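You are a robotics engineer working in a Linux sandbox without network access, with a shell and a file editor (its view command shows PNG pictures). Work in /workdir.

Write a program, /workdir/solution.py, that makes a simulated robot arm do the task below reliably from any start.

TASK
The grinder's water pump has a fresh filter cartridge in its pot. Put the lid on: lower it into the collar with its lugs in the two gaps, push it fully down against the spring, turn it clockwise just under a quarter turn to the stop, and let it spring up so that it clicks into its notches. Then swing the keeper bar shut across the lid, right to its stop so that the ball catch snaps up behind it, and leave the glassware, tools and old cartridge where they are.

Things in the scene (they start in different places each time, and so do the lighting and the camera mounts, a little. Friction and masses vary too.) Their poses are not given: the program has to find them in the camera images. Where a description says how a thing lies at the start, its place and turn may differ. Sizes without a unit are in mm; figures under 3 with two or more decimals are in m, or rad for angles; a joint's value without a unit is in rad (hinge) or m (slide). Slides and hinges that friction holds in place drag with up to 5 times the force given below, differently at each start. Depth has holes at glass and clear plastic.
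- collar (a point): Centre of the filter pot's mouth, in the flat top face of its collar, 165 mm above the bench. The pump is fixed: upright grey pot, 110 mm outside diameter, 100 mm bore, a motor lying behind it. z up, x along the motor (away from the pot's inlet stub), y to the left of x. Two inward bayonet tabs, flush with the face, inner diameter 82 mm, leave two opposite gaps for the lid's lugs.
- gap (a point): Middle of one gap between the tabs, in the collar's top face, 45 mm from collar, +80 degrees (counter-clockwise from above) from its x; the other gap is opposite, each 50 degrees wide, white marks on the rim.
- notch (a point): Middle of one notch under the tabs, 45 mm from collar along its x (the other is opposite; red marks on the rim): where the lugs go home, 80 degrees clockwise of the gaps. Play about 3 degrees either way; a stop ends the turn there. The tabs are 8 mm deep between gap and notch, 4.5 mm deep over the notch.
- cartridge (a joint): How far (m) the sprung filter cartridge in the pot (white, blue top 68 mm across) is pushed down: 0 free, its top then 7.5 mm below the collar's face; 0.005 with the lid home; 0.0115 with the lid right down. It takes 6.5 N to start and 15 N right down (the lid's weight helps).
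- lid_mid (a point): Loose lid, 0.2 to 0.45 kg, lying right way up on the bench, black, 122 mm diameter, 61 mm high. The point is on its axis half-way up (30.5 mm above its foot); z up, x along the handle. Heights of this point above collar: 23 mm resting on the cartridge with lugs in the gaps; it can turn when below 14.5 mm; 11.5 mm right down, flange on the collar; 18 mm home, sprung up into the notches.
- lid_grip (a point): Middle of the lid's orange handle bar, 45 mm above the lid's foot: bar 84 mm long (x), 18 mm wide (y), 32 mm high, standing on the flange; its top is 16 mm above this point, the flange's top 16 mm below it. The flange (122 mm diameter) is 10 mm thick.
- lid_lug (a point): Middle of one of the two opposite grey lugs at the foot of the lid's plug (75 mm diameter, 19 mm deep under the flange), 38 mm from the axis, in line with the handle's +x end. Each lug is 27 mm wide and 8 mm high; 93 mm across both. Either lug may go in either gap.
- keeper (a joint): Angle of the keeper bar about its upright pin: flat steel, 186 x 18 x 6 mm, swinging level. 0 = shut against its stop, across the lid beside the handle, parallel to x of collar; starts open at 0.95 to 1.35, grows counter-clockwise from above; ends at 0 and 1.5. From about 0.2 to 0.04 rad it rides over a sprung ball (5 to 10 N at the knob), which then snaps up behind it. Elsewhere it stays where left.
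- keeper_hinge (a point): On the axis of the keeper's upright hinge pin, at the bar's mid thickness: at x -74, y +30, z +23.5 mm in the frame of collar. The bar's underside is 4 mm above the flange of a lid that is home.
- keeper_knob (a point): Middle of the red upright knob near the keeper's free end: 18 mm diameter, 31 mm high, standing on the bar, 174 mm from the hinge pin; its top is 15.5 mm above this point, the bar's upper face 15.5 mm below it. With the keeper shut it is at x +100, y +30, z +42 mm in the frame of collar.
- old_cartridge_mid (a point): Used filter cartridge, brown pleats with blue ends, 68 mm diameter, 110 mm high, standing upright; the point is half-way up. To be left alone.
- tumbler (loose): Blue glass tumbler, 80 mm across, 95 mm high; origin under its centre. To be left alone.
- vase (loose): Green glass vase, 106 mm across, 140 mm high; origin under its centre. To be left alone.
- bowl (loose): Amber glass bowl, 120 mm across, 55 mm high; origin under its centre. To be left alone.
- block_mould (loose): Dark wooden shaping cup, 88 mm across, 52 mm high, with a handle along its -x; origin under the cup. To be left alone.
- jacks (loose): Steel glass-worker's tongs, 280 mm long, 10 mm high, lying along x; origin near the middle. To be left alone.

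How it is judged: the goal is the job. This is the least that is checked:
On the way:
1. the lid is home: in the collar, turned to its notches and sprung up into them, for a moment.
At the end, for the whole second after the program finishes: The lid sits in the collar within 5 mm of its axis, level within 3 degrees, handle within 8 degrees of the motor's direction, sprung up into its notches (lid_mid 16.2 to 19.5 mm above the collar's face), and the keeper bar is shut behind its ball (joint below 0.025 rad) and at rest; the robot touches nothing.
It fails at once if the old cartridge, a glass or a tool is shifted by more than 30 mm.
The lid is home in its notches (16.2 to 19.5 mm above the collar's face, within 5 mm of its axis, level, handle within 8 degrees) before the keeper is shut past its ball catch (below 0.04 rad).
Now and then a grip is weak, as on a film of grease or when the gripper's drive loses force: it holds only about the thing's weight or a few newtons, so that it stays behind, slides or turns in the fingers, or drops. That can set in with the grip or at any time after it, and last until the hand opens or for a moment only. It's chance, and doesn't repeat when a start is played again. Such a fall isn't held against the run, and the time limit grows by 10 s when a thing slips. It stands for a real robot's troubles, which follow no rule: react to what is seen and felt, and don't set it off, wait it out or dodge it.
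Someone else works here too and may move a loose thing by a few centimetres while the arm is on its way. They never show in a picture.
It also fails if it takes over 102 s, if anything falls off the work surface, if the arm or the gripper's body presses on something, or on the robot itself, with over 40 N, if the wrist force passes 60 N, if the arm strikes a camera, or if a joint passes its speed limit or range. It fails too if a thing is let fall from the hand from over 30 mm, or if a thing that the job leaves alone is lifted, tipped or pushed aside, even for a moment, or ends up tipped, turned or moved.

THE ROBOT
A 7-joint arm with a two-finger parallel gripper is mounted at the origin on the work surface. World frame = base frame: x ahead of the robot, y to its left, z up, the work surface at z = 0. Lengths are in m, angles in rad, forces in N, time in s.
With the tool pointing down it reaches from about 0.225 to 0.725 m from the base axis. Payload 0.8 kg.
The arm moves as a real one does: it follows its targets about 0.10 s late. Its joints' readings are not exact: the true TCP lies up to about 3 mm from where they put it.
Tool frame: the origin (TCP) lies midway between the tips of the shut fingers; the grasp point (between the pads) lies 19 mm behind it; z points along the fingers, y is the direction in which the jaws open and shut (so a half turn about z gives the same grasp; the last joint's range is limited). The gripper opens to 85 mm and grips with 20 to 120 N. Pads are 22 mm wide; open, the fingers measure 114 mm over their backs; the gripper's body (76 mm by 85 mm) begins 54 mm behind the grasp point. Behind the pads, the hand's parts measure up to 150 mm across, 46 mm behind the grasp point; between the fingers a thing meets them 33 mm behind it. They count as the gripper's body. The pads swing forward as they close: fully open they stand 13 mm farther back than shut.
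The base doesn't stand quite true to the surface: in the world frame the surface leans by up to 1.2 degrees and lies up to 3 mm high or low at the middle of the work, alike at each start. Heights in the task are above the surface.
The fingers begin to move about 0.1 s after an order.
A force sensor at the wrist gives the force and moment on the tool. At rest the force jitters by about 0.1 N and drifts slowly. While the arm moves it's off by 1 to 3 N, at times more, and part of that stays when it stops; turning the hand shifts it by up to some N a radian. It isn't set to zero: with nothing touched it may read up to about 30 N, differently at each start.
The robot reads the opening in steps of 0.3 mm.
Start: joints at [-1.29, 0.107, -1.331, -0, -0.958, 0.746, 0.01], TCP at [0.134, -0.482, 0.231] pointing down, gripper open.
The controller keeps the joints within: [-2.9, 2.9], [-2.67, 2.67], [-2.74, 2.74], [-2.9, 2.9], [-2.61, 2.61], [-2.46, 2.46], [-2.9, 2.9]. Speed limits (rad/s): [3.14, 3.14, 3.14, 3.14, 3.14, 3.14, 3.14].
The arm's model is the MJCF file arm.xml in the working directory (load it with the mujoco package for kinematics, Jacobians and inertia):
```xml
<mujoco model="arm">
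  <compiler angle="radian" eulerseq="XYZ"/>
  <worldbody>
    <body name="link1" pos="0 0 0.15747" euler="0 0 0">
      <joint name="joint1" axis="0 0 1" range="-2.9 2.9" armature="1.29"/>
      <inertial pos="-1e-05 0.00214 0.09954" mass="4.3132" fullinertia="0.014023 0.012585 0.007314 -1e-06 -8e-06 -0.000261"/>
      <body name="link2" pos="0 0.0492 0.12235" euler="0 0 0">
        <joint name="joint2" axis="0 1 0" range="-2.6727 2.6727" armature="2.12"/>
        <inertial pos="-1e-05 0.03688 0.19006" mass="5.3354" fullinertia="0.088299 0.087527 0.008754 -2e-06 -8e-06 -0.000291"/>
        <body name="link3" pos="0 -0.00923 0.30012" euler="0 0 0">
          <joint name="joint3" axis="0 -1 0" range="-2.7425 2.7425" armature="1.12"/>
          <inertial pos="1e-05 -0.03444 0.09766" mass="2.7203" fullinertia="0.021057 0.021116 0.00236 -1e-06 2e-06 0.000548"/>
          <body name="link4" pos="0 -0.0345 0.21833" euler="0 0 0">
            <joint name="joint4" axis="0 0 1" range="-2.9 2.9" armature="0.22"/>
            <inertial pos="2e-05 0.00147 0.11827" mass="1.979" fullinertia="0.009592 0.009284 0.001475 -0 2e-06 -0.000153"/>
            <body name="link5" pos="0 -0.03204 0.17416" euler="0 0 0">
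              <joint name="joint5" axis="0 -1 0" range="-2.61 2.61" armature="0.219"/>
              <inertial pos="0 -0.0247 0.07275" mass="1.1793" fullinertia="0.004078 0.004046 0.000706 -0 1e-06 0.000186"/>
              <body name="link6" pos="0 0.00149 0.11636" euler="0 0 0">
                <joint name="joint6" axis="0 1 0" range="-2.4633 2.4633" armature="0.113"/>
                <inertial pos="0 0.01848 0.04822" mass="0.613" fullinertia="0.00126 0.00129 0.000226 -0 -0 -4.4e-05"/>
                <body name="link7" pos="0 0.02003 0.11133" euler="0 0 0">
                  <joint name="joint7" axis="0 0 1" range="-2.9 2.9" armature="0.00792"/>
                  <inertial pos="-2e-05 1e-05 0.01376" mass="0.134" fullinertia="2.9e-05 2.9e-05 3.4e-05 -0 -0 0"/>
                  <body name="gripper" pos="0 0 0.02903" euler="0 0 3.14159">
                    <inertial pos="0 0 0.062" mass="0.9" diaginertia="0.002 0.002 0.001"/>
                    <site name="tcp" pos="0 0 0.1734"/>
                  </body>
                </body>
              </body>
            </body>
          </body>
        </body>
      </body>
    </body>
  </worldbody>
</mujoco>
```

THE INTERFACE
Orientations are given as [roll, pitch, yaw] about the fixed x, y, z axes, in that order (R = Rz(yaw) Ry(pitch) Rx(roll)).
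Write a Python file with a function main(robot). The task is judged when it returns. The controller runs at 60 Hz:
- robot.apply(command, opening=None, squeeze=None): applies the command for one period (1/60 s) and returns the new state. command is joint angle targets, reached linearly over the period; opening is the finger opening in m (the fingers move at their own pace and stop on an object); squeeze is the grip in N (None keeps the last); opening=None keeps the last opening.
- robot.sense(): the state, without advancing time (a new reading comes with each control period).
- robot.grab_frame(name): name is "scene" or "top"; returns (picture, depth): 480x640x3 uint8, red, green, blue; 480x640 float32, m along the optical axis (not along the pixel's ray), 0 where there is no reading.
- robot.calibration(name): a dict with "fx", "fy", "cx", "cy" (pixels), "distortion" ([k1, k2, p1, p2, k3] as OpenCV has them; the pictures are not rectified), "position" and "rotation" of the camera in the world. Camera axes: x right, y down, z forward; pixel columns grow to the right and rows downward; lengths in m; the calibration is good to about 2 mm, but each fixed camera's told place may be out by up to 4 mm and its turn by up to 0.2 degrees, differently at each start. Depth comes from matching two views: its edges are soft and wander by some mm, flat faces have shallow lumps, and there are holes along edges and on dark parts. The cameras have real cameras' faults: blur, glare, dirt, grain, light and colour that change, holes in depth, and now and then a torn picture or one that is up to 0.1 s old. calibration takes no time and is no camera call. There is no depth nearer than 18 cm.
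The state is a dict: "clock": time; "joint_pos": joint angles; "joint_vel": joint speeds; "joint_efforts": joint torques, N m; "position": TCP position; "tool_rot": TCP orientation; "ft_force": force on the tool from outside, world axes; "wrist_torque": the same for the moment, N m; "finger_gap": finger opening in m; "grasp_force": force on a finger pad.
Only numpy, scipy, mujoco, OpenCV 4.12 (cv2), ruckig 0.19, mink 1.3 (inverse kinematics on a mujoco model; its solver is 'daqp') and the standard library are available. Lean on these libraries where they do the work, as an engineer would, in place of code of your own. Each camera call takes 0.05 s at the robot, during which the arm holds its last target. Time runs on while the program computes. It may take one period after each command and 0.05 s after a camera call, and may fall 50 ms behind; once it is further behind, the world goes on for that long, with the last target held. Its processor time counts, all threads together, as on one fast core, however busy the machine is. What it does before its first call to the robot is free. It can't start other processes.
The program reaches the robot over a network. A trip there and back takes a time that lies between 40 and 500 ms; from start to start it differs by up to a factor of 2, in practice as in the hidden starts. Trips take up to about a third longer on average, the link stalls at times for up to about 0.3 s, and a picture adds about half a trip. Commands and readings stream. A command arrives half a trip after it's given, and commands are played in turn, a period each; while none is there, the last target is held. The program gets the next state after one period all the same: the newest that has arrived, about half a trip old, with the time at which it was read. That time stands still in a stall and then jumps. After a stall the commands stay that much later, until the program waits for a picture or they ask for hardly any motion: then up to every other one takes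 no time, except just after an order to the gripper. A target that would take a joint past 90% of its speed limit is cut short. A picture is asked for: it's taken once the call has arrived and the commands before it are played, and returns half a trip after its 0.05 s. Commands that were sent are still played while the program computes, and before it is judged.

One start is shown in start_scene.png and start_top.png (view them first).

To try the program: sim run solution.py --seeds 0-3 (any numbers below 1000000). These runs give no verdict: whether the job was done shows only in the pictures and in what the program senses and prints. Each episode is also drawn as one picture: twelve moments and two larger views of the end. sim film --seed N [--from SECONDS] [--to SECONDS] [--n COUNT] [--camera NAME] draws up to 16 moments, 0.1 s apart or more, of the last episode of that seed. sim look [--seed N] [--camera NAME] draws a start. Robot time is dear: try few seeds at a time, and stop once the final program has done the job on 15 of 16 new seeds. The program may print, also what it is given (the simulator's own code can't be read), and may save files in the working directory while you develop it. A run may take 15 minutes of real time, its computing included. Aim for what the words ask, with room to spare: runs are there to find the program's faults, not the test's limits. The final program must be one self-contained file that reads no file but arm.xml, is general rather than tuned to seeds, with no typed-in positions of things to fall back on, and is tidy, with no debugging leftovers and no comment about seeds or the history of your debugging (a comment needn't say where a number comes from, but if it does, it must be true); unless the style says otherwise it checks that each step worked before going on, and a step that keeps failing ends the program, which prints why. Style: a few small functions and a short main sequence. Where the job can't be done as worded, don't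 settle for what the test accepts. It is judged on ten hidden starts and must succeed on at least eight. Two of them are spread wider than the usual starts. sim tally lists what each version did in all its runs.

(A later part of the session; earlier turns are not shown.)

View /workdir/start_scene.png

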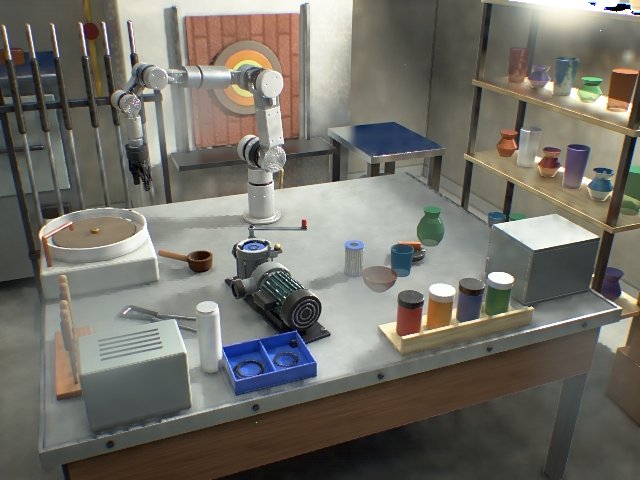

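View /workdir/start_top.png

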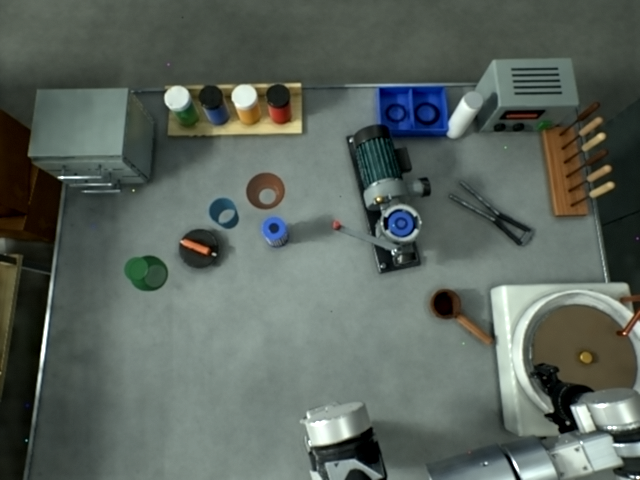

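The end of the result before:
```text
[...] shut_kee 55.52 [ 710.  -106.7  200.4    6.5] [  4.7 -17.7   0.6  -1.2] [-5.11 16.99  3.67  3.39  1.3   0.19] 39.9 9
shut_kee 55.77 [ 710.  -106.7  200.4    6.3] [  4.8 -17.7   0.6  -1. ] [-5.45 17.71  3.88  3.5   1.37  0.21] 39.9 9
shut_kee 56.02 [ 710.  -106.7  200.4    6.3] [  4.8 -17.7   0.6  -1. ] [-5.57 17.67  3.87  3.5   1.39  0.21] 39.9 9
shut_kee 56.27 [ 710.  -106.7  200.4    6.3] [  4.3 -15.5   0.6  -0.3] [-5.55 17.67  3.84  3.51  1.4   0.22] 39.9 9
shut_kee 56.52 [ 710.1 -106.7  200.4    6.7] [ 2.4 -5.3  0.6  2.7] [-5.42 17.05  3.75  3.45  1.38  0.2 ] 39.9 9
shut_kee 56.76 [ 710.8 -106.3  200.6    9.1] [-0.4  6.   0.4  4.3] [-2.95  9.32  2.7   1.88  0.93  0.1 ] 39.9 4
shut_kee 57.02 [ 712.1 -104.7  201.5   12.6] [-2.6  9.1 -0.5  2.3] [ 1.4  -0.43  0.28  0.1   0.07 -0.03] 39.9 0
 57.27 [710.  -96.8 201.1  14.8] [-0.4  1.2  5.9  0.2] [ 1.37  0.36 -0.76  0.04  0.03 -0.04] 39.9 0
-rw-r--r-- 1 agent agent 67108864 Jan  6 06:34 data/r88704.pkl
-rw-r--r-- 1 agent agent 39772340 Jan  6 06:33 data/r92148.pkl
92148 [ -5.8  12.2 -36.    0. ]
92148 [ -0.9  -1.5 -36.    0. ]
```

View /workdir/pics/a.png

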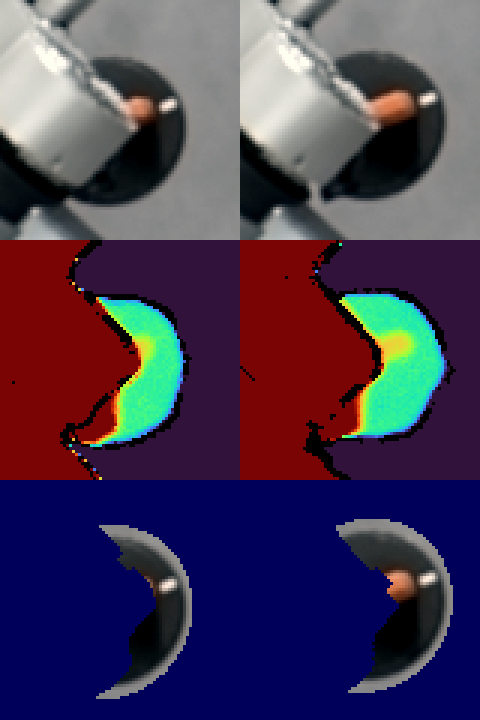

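```bash
cd /workdir; rm data/r*; python - <<'E'
from ed import *
rep("def to_height(self, height, speed=0.25,","def to_height(self, height, speed=0.35,")
rep('''        start = np.array([length(self.target[:2]), bearing(self.target), self.target[3]])
        way = [length(xy), bearing(xy), yaw] - start
''','''        start = np.array([length(self.target[:2]), bearing(self.target), self.target[3] - bearing(self.target)])
        way = [length(xy), bearing(xy), yaw - bearing(xy)] - start
''')
rep("radius, angle, turn =","radius, angle, twist =");rep("TRAVEL_HEIGHT, turn]","TRAVEL_HEIGHT, angle + twist]")
rep("[0.3, 0.9, 1.8]))","[0.35, 1.2, 2.2]) + 3 * tuck)")
rep('''    def look_from_aside(self, xy):
        """Swing out of the camera's line of sight to a point, and look."""
        offset = bearing(xy) - self.camera_bearing
        offset = offset + 0.4 if offset > 0.25 else min(offset - 0.25, -0.6)
        self.travel(0.5 * unit(self.camera_bearing + offset), 0.0)
''','''    def look_from_aside(self):
        """Swing out of the camera's line of sight to where the hand is now, and look."""
        offset = bearing(self.target) - self.camera_bearing
        offset = np.clip(offset + 0.2, 0.7, 1.3) if offset > 0.2 else np.clip(offset - 0.25, -1.3, -0.6)
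        angle = self.camera_bearing + offset
        self.travel(0.52 * unit(angle), angle + self.target[3] - bearing(self.target))
''')
rep("bearing(lid) - 0.7","bearing(lid) + 0.5")
rep("arm.look_from_aside(lid)","arm.look_from_aside()")
fn('grip_lid','slide_into_gaps','''
def grip_lid(arm, lid):
    arm.tare()
    bumped = arm.move(over_lid(arm, lid, GRIP_HEIGHT), 0.03, until=lambda: arm.felt[2] > 7)
    require(not bumped, "the fingers met something on the way down to the handle")
    for _ in range(3):
        arm.settle(1.0, opening=0.0, squeeze=SQUEEZE)
        check_grip(arm)
        if arm.state["grasp_force"] > SQUEEZE / 2:
            return
        print("The grip is weak; gripping again.")
        arm.settle(0.6, opening=OPENING)
    raise Trouble("the grip stays weak")


def measure_grip(arm):
    """Show the lid to the camera at two yaws half a turn apart.

    The mean of the two offsets is the camera's error; the rest, returned, is the lid's offset in the hand.
    """
    side = arm.camera_bearing + 0.8
    yaws = sorted([side - 2.0, side - 2.0 + np.pi], key=lambda yaw: abs(yaw - arm.target[3]))
    offsets = []
    for yaw in yaws:
        arm.travel(0.53 * unit(side), yaw)
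        check_grip(arm)
        view = arm.look()
        check_grip(arm)
        offsets.append(find_held_lid(view, arm.pose)[:2] - arm.pose[:2])
    error, offset = np.mean(offsets, axis=0), turned((offsets[1] - offsets[0]) / 2, -yaws[1])
    require(length(error) < 0.016, "the lid has shifted between two looks")
    arm.camera_error = error
    require(length(offset) < 0.016, "the handle is held too far from its middle")
    return offset
''')
rep("OPENING = 0.06\n","OPENING = 0.06\nSQUEEZE = 100\n")
fn('press','check_lid_home','''
def press(arm, yaw, offset):
    """One period of pushing the lid right down, turned about its axis to this yaw, giving way to side forces."""
    side = arm.felt[:2]
    position = arm.target[:3] + 0.0005 * DT * np.append(side - side.clip(-2, 2), arm.felt[2] - 21)
    position[:2] += turned(offset, arm.target[3]) - turned(offset, yaw)
    arm.feel_step([*position, yaw])
    check_grip(arm)


def push_down(arm, offset):
    right_down = COLLAR_HEIGHT - PLUG_DEPTH + GRIP_HEIGHT
    arm.move([*arm.pose[:2], *arm.target[2:]], 0.03)
    arm.to_height(right_down - 0.02, 0.012, until=lambda: arm.felt[2] > 18)
    for _ in range(round(0.4 / DT)):
        press(arm, arm.target[3], offset)
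    require(arm.felt[2] > 15 and arm.pose[2] < right_down + 0.008, "the lid did not go right down")


def turn_to_stop(arm, home_yaw, offset):
    """Turn the pressed lid clockwise: briskly at first, then slowly until the stop is felt."""
    start, way = arm.target[3], min(home_yaw + 0.02 - arm.target[3], 0.0)
    for fraction in progress(-way / 0.7):
        press(arm, start + fraction * way, offset)
        require(arm.felt[5] < 2.0, "the lid jammed while turning")
    at_stop = max(arm.felt[5], 0.2) + 0.6
    while arm.felt[5] < at_stop and arm.target[3] > home_yaw - 0.25:
        press(arm, arm.target[3] - 0.14 * DT, offset)
    require(arm.felt[5] >= at_stop and wrap(arm.pose[3] - home_yaw) < 0, "the turn did not end at the stop")


def lock_lid(arm, collar, offset):
    """Push the lid right down, turn it to the stop, and feel it rise the 6.5 mm into its notches."""
    home_yaw = arm.target[3] - GAP_ANGLE / 2 + wrap(collar[3] + GAP_ANGLE / 2 - arm.target[3], np.pi)
    push_down(arm, offset)
    turn_to_stop(arm, home_yaw, offset)
    bottom = arm.pose[2]
    arm.move([*arm.target[:3], home_yaw - 0.025], spin=0.5)
    arm.move([*arm.pose[:2], bottom + 0.01, arm.target[3]], 0.02)
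    arm.settle()
    rise = arm.pose[2] - bottom
    require(0.005 < rise < 0.0085, f"the hand rose {rise * 1000:.1f} mm, so the lid may not be in its notches")


def let_go(arm):
    """Open the fingers, first easing off the spring so that it cannot throw the lid."""
    if arm.felt[2] > 7:
        arm.move(np.append(arm.pose[:3] + [0, 0, 0.012], arm.target[3]), 0.015, until=lambda: arm.felt[2] < 7)
    arm.move(np.append(arm.pose[:3], arm.target[3]), 0.05)
    arm.settle(0.6, opening=OPENING)


def put_back(arm, spot):
    """Set a badly held lid down on the bench."""
    arm.travel(spot - arm.camera_error, bearing(spot))
    arm.to_height(GRIP_HEIGHT + 0.055)
    arm.tare()
    if arm.gap > 0.005:
        arm.to_height(GRIP_HEIGHT - 0.003, 0.025, until=lambda: arm.felt[2] > 6)


def fit_lid(arm, collar, lid, spot):
    """One try at getting the lid from under the hand to home; `spot` is a clear place on the bench."""
    offset, loose = np.zeros(2), False
    try:
        grip_lid(arm, lid)
        if not in_collar(lid, collar):
            loose = True
            offset = measure_grip(arm)
            insert_lid(arm, collar, offset)
            loose = False
        lock_lid(arm, collar, offset)
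    except Trouble:
        if loose and arm.gap > 0.005:
            put_back(arm, spot)
        arm.settle()
        raise
    finally:
        let_go(arm)
''')
rep("< 0.006 and -0.025","< 0.008 and -0.025")
rep("COLLAR_HEIGHT + 0.036","COLLAR_HEIGHT + 0.038")
rep("before_ball, 0.08)","before_ball, 0.1)");rep("-0.12 - slack, 0.015","-0.09 - slack, 0.03")
rep("    arm.settle()\n    arm.move(at(wrap(bearing(arm.pose[:2] - hinge) - collar[3]) + slack), 0.05)","    arm.settle()\n    arm.move(at(wrap(bearing(arm.pose[:2] - hinge) - collar[3]) + slack), 0.08)")
fn('main',None,'''
def put_lid_home(arm, collar, view):
    """Fit the lid, trying again from wherever it then lies; return a view of it at home."""
    spot = find_lid(view)[:2]
    for _ in range(5):
        try:
            lid = approach_lid(arm, find_lid(view))
            spot = lid[:2] if lid[2] == 0 else spot
            fit_lid(arm, collar, lid, spot)
            view = arm.look_from_aside()
            check_lid_home(view, collar)
            return view
        except Trouble as why:
            print("Trouble with the lid:", why)
            view = arm.look_from_aside()
    raise Trouble("the lid could not be put home")


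def put_keeper_home(arm, collar, view):
    for _ in range(3):
        try:
            shut_keeper(arm, collar, find_keeper(view, collar))
            require(find_keeper(arm.look_from_aside(), collar) < 0.025, "it is not seen to be shut")
            return
        except Trouble as why:
            print("Trouble with the keeper:", why)
            view = arm.look_from_aside()
    raise Trouble("the keeper could not be shut")


def main(robot):
    view = View(robot)
    arm = Arm(robot, view.slope)
    try:
        collar = find_collar(view)
        view = put_lid_home(arm, collar, view)
        put_keeper_home(arm, collar, view)
        print("The lid is home and the keeper is shut.")
    except Trouble as why:
        print("Stopped:", why)
''')
t=open('tail.py').read()
t=t.replace("top=_G['frames']","top=[(a,b.astype(np.float16)) for a,b in _G['frames'][:39]]").replace("if not(n=='find_flange' and old=='find_lid')","if not(n in('find_flange','flange_level') and old=='find_lid')")
open('tail.py','w').write(t)
E
sed -i 's/return s.d\[n\]\[(s.k-1)%len(s.d\[n\])\]/a,b=s.d[n][(s.k-1)%len(s.d[n])];return a,b.astype(np.float32)/' t2.py
cat solution.py tail.py > dev.py; sim run dev.py --seeds 3-8 | tee o1.txt
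```

```text
seed 3: ran (63.28 s, 1.72 s of it while the program computed)
  peaks (forces smoothed over 0.04 s; joint_speed as a share of its limit): {'wrist_N': 27.25, 'joint_speed': 0.7}; upsets: ['lid was moved 25 mm at 4.6 s']
  printed:
    1.5 find_collar [587.  -95.  165.    2.7]
    1.6 find_lid [ 351.3  396.6    0.  -162.5]
    1.7 find_lid [ 351.3  396.6    0.  -162.5]
    7.6 find_flange [339.3 414.6] 0.4105
    11.1 find_lid [ 338.7  417.8    0.  -162.6]
    15.0 find_flange [338.7 411.8] 0.4987
    18.5 grip_lid  | [339.3 418.2  36.5  17.4] [ 0.7 -0.3  1.7  0.  -0.  -0. ] gap 15.9 e [0. 0.]
    22.7 find_flange [310.6 429.4] 0.4615
    22.7 flange_level -0.0006 0.0294
    26.9 find_flange [312.5 427.4] 0.4790
    26.9 flange_level -0.0005 0.0500
    27.0 measure_grip [-1.6  0. ] | [310.5 429.4 279.9 119.5] [ 0.2 -0.6 -4.2 -0.   0.  -0. ] gap 15.9 e [ 0.6 -2.3]
    34.2 insert_lid  | [586.9 -91.1 187.4  82.7] [-1.6  0.2  9.1  0.2  0.4  0. ] gap 15.9 e [ 0.6 -2.3]
    40.1 turn_to_stop  | [588.8 -93.1 181.1  -2.2] [-1.2  1.1 19.9  0.3  0.7  0.8] gap 15.9 e [ 0.6 -2.3]
    42.6 lock_lid  | [588.8 -93.1 187.6   1.1] [ 2.2  1.1 -3.5  0.2 -0.5 -0.1] gap 15.9 e [ 0.6 -2.3]
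    47.3 find_lid [589.1 -93.4 153.  181.1]
    47.5 find_keeper 1.2520
    57.4 shut_keeper  | [683.6 -69.1 201.6  -1.6] [-1.3  4.9 -1.8  0.8  0.2  0.1] gap 39.9 e [ 0.6 -2.3]
    61.8 find_keeper 0.0040
    The lid is home and the keeper is shut.
    log 21236
seed 4: ran (55.42 s, 1.38 s of it while the program computed)
  peaks (forces smoothed over 0.04 s; joint_speed as a share of its limit): {'wrist_N': 29.87, 'joint_speed': 0.7}
  printed:
    1.5 find_collar [ 493.  -152.5  165.   -15.4]
    1.6 find_lid [393.9 356.9   0.   57.3]
    1.7 find_lid [393.9 356.9   0.   57.3]
    7.6 find_flange [395.9 354.9] 0.5216
    11.2 grip_lid  | [394.3 357.2  36.6  57.3] [-0.  -0.   2.5 -0.1 -0.   0. ] gap 15.9 e [0. 0.]
    15.2 find_flange [327.5 414.7] 0.4674
    15.2 flange_level -0.0003 0.0432
    19.3 find_flange [331.5 410.7] 0.4454
    19.3 flange_level -0.0003 0.0252
    19.4 measure_grip [0.8 0.1] | [327.5 416.7 280.  -62.8] [-1.6 -0.5 -3.3 -0.   0.   0.1] gap 15.9 e [-0.2 -0.9]
    27.3 insert_lid  | [ 493.2 -152.5  188.    64.6] [-2.   0.7  9.3  0.2  0.4  0. ] gap 15.9 e [-0.2 -0.9]
    33.0 turn_to_stop  | [ 495.7 -152.1  182.2  -19.3] [-0.7  0.6 20.6  0.4  0.5  0.8] gap 15.9 e [-0.2 -0.9]
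    35.6 lock_lid  | [ 495.7 -151.7  188.7  -16.9] [ 1.9 -1.2 -8.8 -0.1 -0.6 -0. ] gap 15.9 e [-0.2 -0.9]
    40.2 find_lid [ 492.8 -150.5  153.6  162.9]
    40.4 find_keeper 1.3200
    50.5 shut_keeper  | [ 595.5 -157.9  203.4  -18.6] [ 0.6  2.5  1.8  0.6 -0.3  0. ] gap 39.9 e [-0.2 -0.9]
    53.9 find_keeper 0.0120
    The lid is home and the keeper is shut.
    log 98322
seed 5: ran (57.91 s, 1.39 s of it while the program computed)
  peaks (forces smoothed over 0.04 s; joint_speed as a share of its limit): {'wrist_N': 29.26, 'joint_speed': 0.7}
  printed:
    1.4 find_collar [530.9 -18.  165.  -12.2]
    1.6 find_lid [500.9 426.4   0.  144. ]
    1.7 find_lid [500.9 426.4   0.  144. ]
    8.1 find_flange [498.9 420.4] 0.5156
    The grip is weak; gripping again.
    13.3 grip_lid  | [500.7 426.3  35.9 144. ] [-0.   0.2  1.3  0.1 -0.  -0. ] gap 15.9 e [0. 0.]
    17.6 find_flange [287.4 446.1] 0.4367
    17.6 flange_level -0.0013 0.0770
    21.8 find_flange [289.2 446.1] 0.4498
    21.8 flange_level -0.0014 0.0482
    21.9 measure_grip [0.3 0.1] | [289.2 444.1 280.  -57.7] [-1.2  0.8 -3.8 -0.   0.1 -0.2] gap 15.9 e [0.9 0. ]
    29.6 insert_lid  | [530.2 -18.5 187.8  67.8] [-1.9  0.1  9.3  0.   0.5  0. ] gap 15.9 e [0.9 0. ]
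    35.6 turn_to_stop  | [532.3 -18.9 182.1 -17.5] [-1.5  0.7 20.7 -0.1  0.8  0.8] gap 15.9 e [0.9 0. ]
    38.3 lock_lid  | [532.1 -18.2 188.6 -13.7] [ 0.6  2.3 -2.4  0.3 -0.2 -0.3] gap 15.9 e [0.9 0. ]
    42.9 find_lid [532.2 -16.7 152.7 166.2]
    43.0 find_keeper 1.0880
    52.7 shut_keeper  | [630.9 -20.4 202.3 -16.6] [ 2.5  5.4 -3.1  0.8 -0.5 -0.2] gap 39.9 e [0.9 0. ]
    56.4 find_keeper 0.0000
    The lid is home and the keeper is shut.
    log 81870
seed 6: ran (56.73 s, 1.32 s of it while the program computed)
  peaks (forces smoothed over 0.04 s; joint_speed as a share of its limit): {'wrist_N': 26.87, 'joint_speed': 0.7}
  printed:
    1.5 find_collar [ 532.3 -287.5  165.    -4.1]
    1.6 find_lid [ 449.4  431.1    0.  -172.1]
    1.7 find_lid [ 449.4  431.1    0.  -172.1]
    7.6 find_flange [449.4 427.1] 0.5205
    11.2 grip_lid  | [449.9 431.5  36.5   7.9] [ 0.2 -0.4  2.2 -0.   0.   0. ] gap 16.2 e [0. 0.]
    15.6 find_flange [334.5 409. ] 0.4981
    15.6 flange_level 0.0011 0.0229
    19.9 find_flange [332.6 413. ] 0.4417
    19.9 flange_level 0.0007 0.0064
    19.9 measure_grip [ 4.3 -0.2] | [334.6 411.  279.8 116.3] [ 0.7 -1.6 -4.1 -0.  -0.1  0.4] gap 16.2 e [-2.4 -3.8]
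    27.4 insert_lid  | [ 533.5 -288.1  187.4   75.9] [-1.7  0.2  8.   0.3  0.3  0.1] gap 16.2 e [-2.4 -3.8]
    33.6 turn_to_stop  | [ 530.4 -286.   179.8   -9.6] [-2.1  0.  21.   0.2  0.9  0.8] gap 16.2 e [-2.4 -3.8]
    36.2 lock_lid  | [ 531.6 -285.   186.3   -5.5] [ 4.9  1.3 -5.8 -0.  -0.9 -0.3] gap 16.2 e [-2.4 -3.8]
    40.9 find_lid [ 533.4 -285.1  153.1  174.2]
    41.0 find_keeper 1.2280
    51.0 shut_keeper  | [ 634.2 -275.2  201.8   -8.8] [-1.4  4.4 -0.7  0.6  0.3 -0.2] gap 39.9 e [-2.4 -3.8]
    55.2 find_keeper 0.0040
    The lid is home and the keeper is shut.
    log 62306
seed 7: ran (60.94 s, 1.25 s of it while the program computed)
  peaks (forces smoothed over 0.04 s; joint_speed as a share of its limit): {'wrist_N': 27.98, 'joint_speed': 0.7}
  printed:
    1.1 find_collar [554.3  -2.3 165.   -9.6]
    1.2 find_lid [ 352.   310.4    0.  -173.8]
    1.3 find_lid [ 352.   310.4    0.  -173.8]
    6.7 find_flange [350.  308.4] 0.4060
    10.3 grip_lid  | [352.8 310.8  36.5   6.2] [ 0.4  0.1  2.2 -0.1 -0.   0. ] gap 15.9 e [0. 0.]
    14.3 find_flange [315.7 420.6] 0.4725
    14.3 flange_level -0.0008 0.0183
    18.2 find_flange [315.9 420.6] 0.4690
    18.2 flange_level 0.0008 0.0209
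    18.3 measure_grip [ 0.5 -0.2] | [319.9 422.6 280.1 118.3] [-0.4 -1.3 -3.  -0.   0.   0.1] gap 15.9 e [-3. -7.]
    32.2 slide_into_gaps  | [555.7  -3.7 194.9  70.6] [-0.   2.4  0.7  0.5 -0.   0. ] gap 15.9 e [-3. -7.]
    32.2 insert_lid  | [555.7  -3.7 194.9  70.6] [-0.   2.4  0.7  0.5 -0.   0. ] gap 15.9 e [-3. -7.]
    38.6 turn_to_stop  | [556.6  -2.  181.5 -14.5] [-1.   4.9 20.3  0.8  0.9  0.8] gap 15.9 e [-3. -7.]
    41.2 lock_lid  | [556.4  -2.4 188.1 -11.1] [  3.3   2.1 -10.    0.4  -0.7  -0.2] gap 15.9 e [-3. -7.]
    45.8 find_lid [554.7  -2.1 151.8 169.2]
    45.9 find_keeper 1.2800
    56.0 shut_keeper  | [655.8   1.3 202.8 -14.5] [ 1.5  1.7  0.2  0.2 -0.1 -0.1] gap 39.9 e [-3. -7.]
    59.5 find_keeper -0.0040
    The lid is home and the keeper is shut.
    log 66235
seed 8: ran (62.44 s, 1.62 s of it while the program computed)
  peaks (forces smoothed over 0.04 s; joint_speed as a share of its limit): {'wrist_N': 28.6, 'joint_speed': 0.7}; upsets: ['lid was moved 16 mm at 5.5 s']
  printed:
    1.4 find_collar [538.2 -13.2 165.    9.7]
    1.5 find_lid [381.  422.3   0.   75.7]
    1.6 find_lid [381.  422.3   0.   75.7]
    7.5 find_flange [391.  430.3] 0.4773
    11.0 find_lid [390.1 436.    0.   75.8]
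    15.0 find_flange [390.1 432. ] 0.6302
    18.5 grip_lid  | [390.6 436.4  36.6  75.8] [ 0.2 -0.1  1.9  0.   0.1 -0. ] gap 15.9 e [0. 0.]
    22.3 find_flange [301.  435.4] 0.4747
    22.3 flange_level -0.0003 0.0127
    26.5 find_flange [301.  437.5] 0.4436
    26.5 flange_level -0.0007 0.0259
    26.5 measure_grip [-1.5 -0.4] | [299.  437.5 279.9 -59. ] [-1.6 -2.  -2.9  0.1 -0.1 -0. ] gap 15.9 e [ 1.3 -1.6]
    34.4 insert_lid  | [536.6 -10.1 188.3  89.7] [-1.9 -0.3  9.6  0.   0.5  0. ] gap 15.9 e [ 1.3 -1.6]
    40.3 turn_to_stop  | [540.2 -11.6 182.5   4.9] [-0.7 -0.  20.5  0.5  0.7  0.8] gap 15.9 e [ 1.3 -1.6]
    42.9 lock_lid  | [540.5 -12.  189.1   8.2] [ 3.7 -2.  -9.4  0.1 -0.8 -0.1] gap 15.9 e [ 1.3 -1.6]
    47.7 find_lid [ 540.2  -12.2  151.8 -172. ]
    47.8 find_keeper 1.0000
    57.4 shut_keeper  | [631.1  23.9 202.    6. ] [-0.9  1.5 -1.1  0.6  0.2  0. ] gap 39.9 e [ 1.3 -1.6]
    60.9 find_keeper 0.0000
    The lid is home and the keeper is shut.
    log 2114
seed 3 drawn, picture: /workdir/pics/film_22_3.png
seed 4 drawn, picture: /workdir/pics/film_22_4.png
seed 5 drawn, picture: /workdir/pics/film_22_5.png
seed 6 drawn, picture: /workdir/pics/film_22_6.png
seed 7 drawn, picture: /workdir/pics/film_22_7.png
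seed 8 drawn, picture: /workdir/pics/film_22_8.png
6 run
```

```bash
cd /workdir; python t3.py 66235 62306 21236 2114; python lg.py 66235 24.5 34 18
```

View /workdir/pics/a.png

```text
66235 [ -2.9  -7.6 -36.    0. ]
66235 [ -3.   -6.5 -36.    0. ]
62306 [ -0.7  -7.7 -36.    0. ]
62306 [ -4.1   0.2 -36.    0. ]
21236 [ -0.2  -0.9 -36.    0. ]
21236 [  1.4  -3.8 -36.    0. ]
2114 [  2.4  -2.7 -36.    0. ]
2114 [  0.2  -0.4 -36.    0. ]
slide_in 24.51 [558.4   4.2 200.   70.5] [ 0.2  0.2 -0.5 -0. ] [-3.42 -1.14 15.8   0.41  0.61  0.12] 15.9 103
slide_in 24.80 [558.9   4.5 200.3  70.5] [-1.6  0.4  0.   0. ] [-1.99 -0.27  9.03  0.32  0.37  0.08] 15.9 102
slide_in 25.11 [558.9   4.5 200.4  70.5] [-1.1 -2.4 -0.   0. ] [-1.27 -0.05  6.65  0.31  0.23  0.06] 15.9 102
slide_in 25.41 [558.4   3.1 200.3  70.5] [ 2.6 -0.3 -0.3 -0. ] [ 0.41  0.95  5.48  0.47 -0.1   0.  ] 15.9 101
slide_in 25.70 [559.    2.6 200.4  70.6] [ 2.2  3.7 -0.6 -0.1] [-1.72  0.73  8.24  0.51  0.26  0.09] 15.9 102
slide_in 26.01 [560.5   3.4 200.5  70.4] [-2.3  4.8 -0.7  0.2] [-1.5  -1.33  8.26  0.    0.19  0.03] 15.9 102
slide_in 26.31 [560.3   6.1 200.5  70.4] [-5.4  0.8 -0.7  0.2] [ 0.21 -1.54  6.94 -0.05 -0.17 -0.03] 15.9 102
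slide_in 26.60 [556.2   7.6 200.5  70.5] [-2.5 -4.1 -0.8 -0. ] [ 1.7  -0.34  7.53  0.19 -0.37 -0.06] 15.9 102
slide_in 26.91 [554.    6.5 200.3  70.7] [ 1.1 -6.2 -0.6 -0.2] [ 1.31  1.58  8.16  0.6  -0.26 -0.04] 15.9 102
slide_in 27.21 [553.6   4.1 200.   70.8] [ 4.7 -5.4 -0.4 -0.3] [ 0.03  1.99  8.7   0.9  -0.14  0.03] 15.9 102
slide_in 27.51 [554.6   2.4 200.   70.9] [ 7.2 -2.9 -0.2 -0.4] [-1.38  2.1   9.81  0.89  0.12  0.09] 15.9 102
slide_in 27.80 [556.6   1.7 200.1  70.9] [ 7.6  0.4  0.1 -0.4] [-2.81  0.61 11.01  0.61  0.41  0.13] 15.9 102
slide_in 28.10 [560.1   2.2 200.4  70.7] [ 4.6  3.4  0.2 -0.2] [-2.19 -1.07 10.26  0.14  0.23  0.06] 15.9 102
slide_in 28.41 [561.4   4.4 200.5  70.5] [1.7 4.4 0.3 0. ] [-1.13 -2.    9.33 -0.2   0.04 -0.02] 15.9 102
slide_in 28.71 [561.6   7.9 200.5  70.5] [-1.3  2.9  0.4 -0. ] [-0.54 -1.91  7.39 -0.18 -0.09 -0.02] 15.9 102
slide_in 29.00 [560.5  10.8 200.5  70.5] [-3.8  0.3  0.3 -0. ] [ 0.56 -1.56  6.25 -0.09 -0.17 -0.03] 15.9 102
slide_in 29.31 [556.9  12.  200.5  70.6] [-3.4 -2.3 -0.1 -0. ] [ 1.32  0.04  5.39  0.12 -0.23 -0.04] 15.9 101
slide_in 29.61 [553.5  11.3 200.5  70.6] [-2.2 -4.5 -0.4 -0.1] [ 1.12  0.65  5.47  0.27 -0.19 -0.03] 15.9 101
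slide_in 29.91 [551.    7.8 200.5  70.6] [-0.4 -4.5 -0.7 -0. ] [ 0.28  1.37  6.28  0.5  -0.01 -0.02] 15.9 102
slide_in 30.21 [550.5   4.1 200.4  70.6] [ 1.  -4.2 -0.7 -0. ] [-0.05  1.97  8.1   0.62  0.04  0.  ] 15.9 102
slide_in 30.51 [550.5   0.5 200.1  70.6] [ 3.4 -3.3 -0.4 -0. ] [ 0.1   2.08  7.83  0.58  0.01 -0.01] 15.9 102
slide_in 30.81 [551.9  -2.  196.3  70.5] [ 3.8 -1.8  2.9 -0. ] [ 1.29  2.68 -0.47  0.65 -0.37 -0.  ] 15.9 101
slide_in 31.11 [554.3  -3.7 198.4  70.5] [ 1.3 -0.1 -0.5  0. ] [ 0.35  2.27 -0.02  0.53 -0.09 -0.02] 15.9 101
slide_in 31.41 [555.   -3.8 198.4  70.5] [ 0.7  0.  -1.6  0. ] [-0.53  2.2   0.2   0.49  0.09 -0.03] 15.9 101
slide_in 31.71 [556.4  -3.8 197.7  70.5] [-0.7 -0.  -2.1 -0. ] [-0.23  2.15  0.56  0.48  0.03 -0.  ] 15.9 101
slide_in 32.00 [556.   -3.7 195.8  70.6] [-0.4 -0.1 -1.4 -0. ] [ 0.02  2.41  0.4   0.51 -0.05  0.01] 15.9 101
lock_lid 32.31 [555.6  -3.7 194.5  70.6] [ 0.  -0.1 -0.9 -0. ] [ 0.03  2.59  0.67  0.53 -0.04  0.  ] 15.9 101
lock_lid 32.60 [555.6  -3.7 193.6  70.5] [ 0.2 -0.   0.  -0. ] [-0.1   2.77  0.54  0.56 -0.01 -0.  ] 15.9 101
lock_lid 32.91 [555.6  -3.7 193.5  70.5] [ 0.1 -0.  -2.   0. ] [-0.15  2.77  0.82  0.59  0.   -0.  ] 15.9 101
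lock_lid 33.21 [555.7  -3.7 193.   70.5] [ 0.   0.1 -5.  -0. ] [-0.88  2.53  3.78  0.65  0.22  0.01] 15.9 101
lock_lid 33.51 [555.8  -3.8 189.6  70.5] [-0.1  0.1 -5.2 -0. ] [-1.4   2.4   8.06  0.71  0.5   0.02] 15.9 102
lock_lid 33.81 [555.8  -3.8 186.8  70.5] [-0.1  0.1 -6.  -0. ] [-2.37  2.34 10.39  0.72  0.63  0.03] 15.9 102
```

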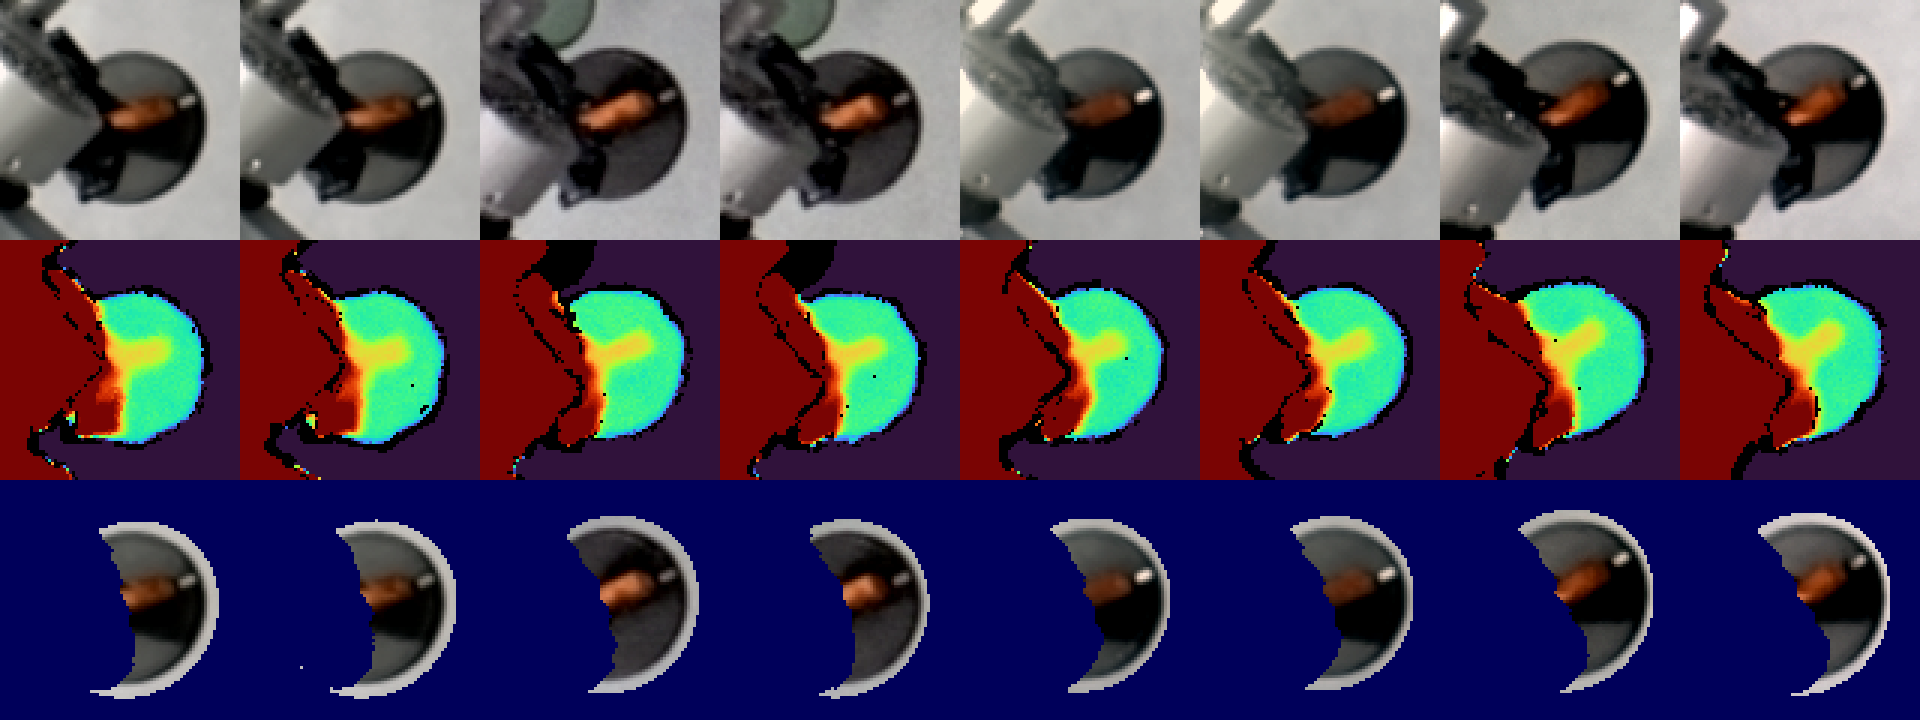

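```bash
cd /workdir; cat > t4.py <<'E'
from t2 import *
import solution as S
T={21236:(1.9,-.3),98322:(-3.7,1.3),81870:(-.2,1.5),62306:(-2.5,.5),66235:(-2.2,.7),2114:(1.1,.4)}
L0=list(S.LID_LAYERS)
for k,t in T.items():
    d=pickle.load(open(f'data/r{k}.pkl','rb'));L=d['log']
    V=[(View(F(d,a[-1])),b[3]) for a,b in zip(L,L[1:]) if a[-1]!=b[-1] and b[0]=='measure_grip']
    o=[]
    for lay in(L0,L0[:1]+L0[2:],L0[:1]):
        S.LID_LAYERS=lay;o.append(np.mean([(find_held_lid(v,p)-p)[:2] for v,p in V],0)*1e3-t)
    print(k,*o)
E
python t4.py
```

```text
21236 [-1.3 -2. ] [-0.8 -2.5] [-1.  -2.7]
98322 [ 3.5 -2.2] [ 3.4 -3.2] [ 3.4 -3.4]
81870 [ 1.1 -1.5] [ 1.1 -1.7] [ 0.5 -2.4]
62306 [ 0.1 -4.3] [ 0.5 -2.6] [ 0.7 -2.8]
66235 [-0.8 -7.7] [ 0.1 -4.1] [ 0.1 -4.2]
2114 [ 0.2 -2. ] [ 0.8 -3. ] [ 0.8 -3.1]
```

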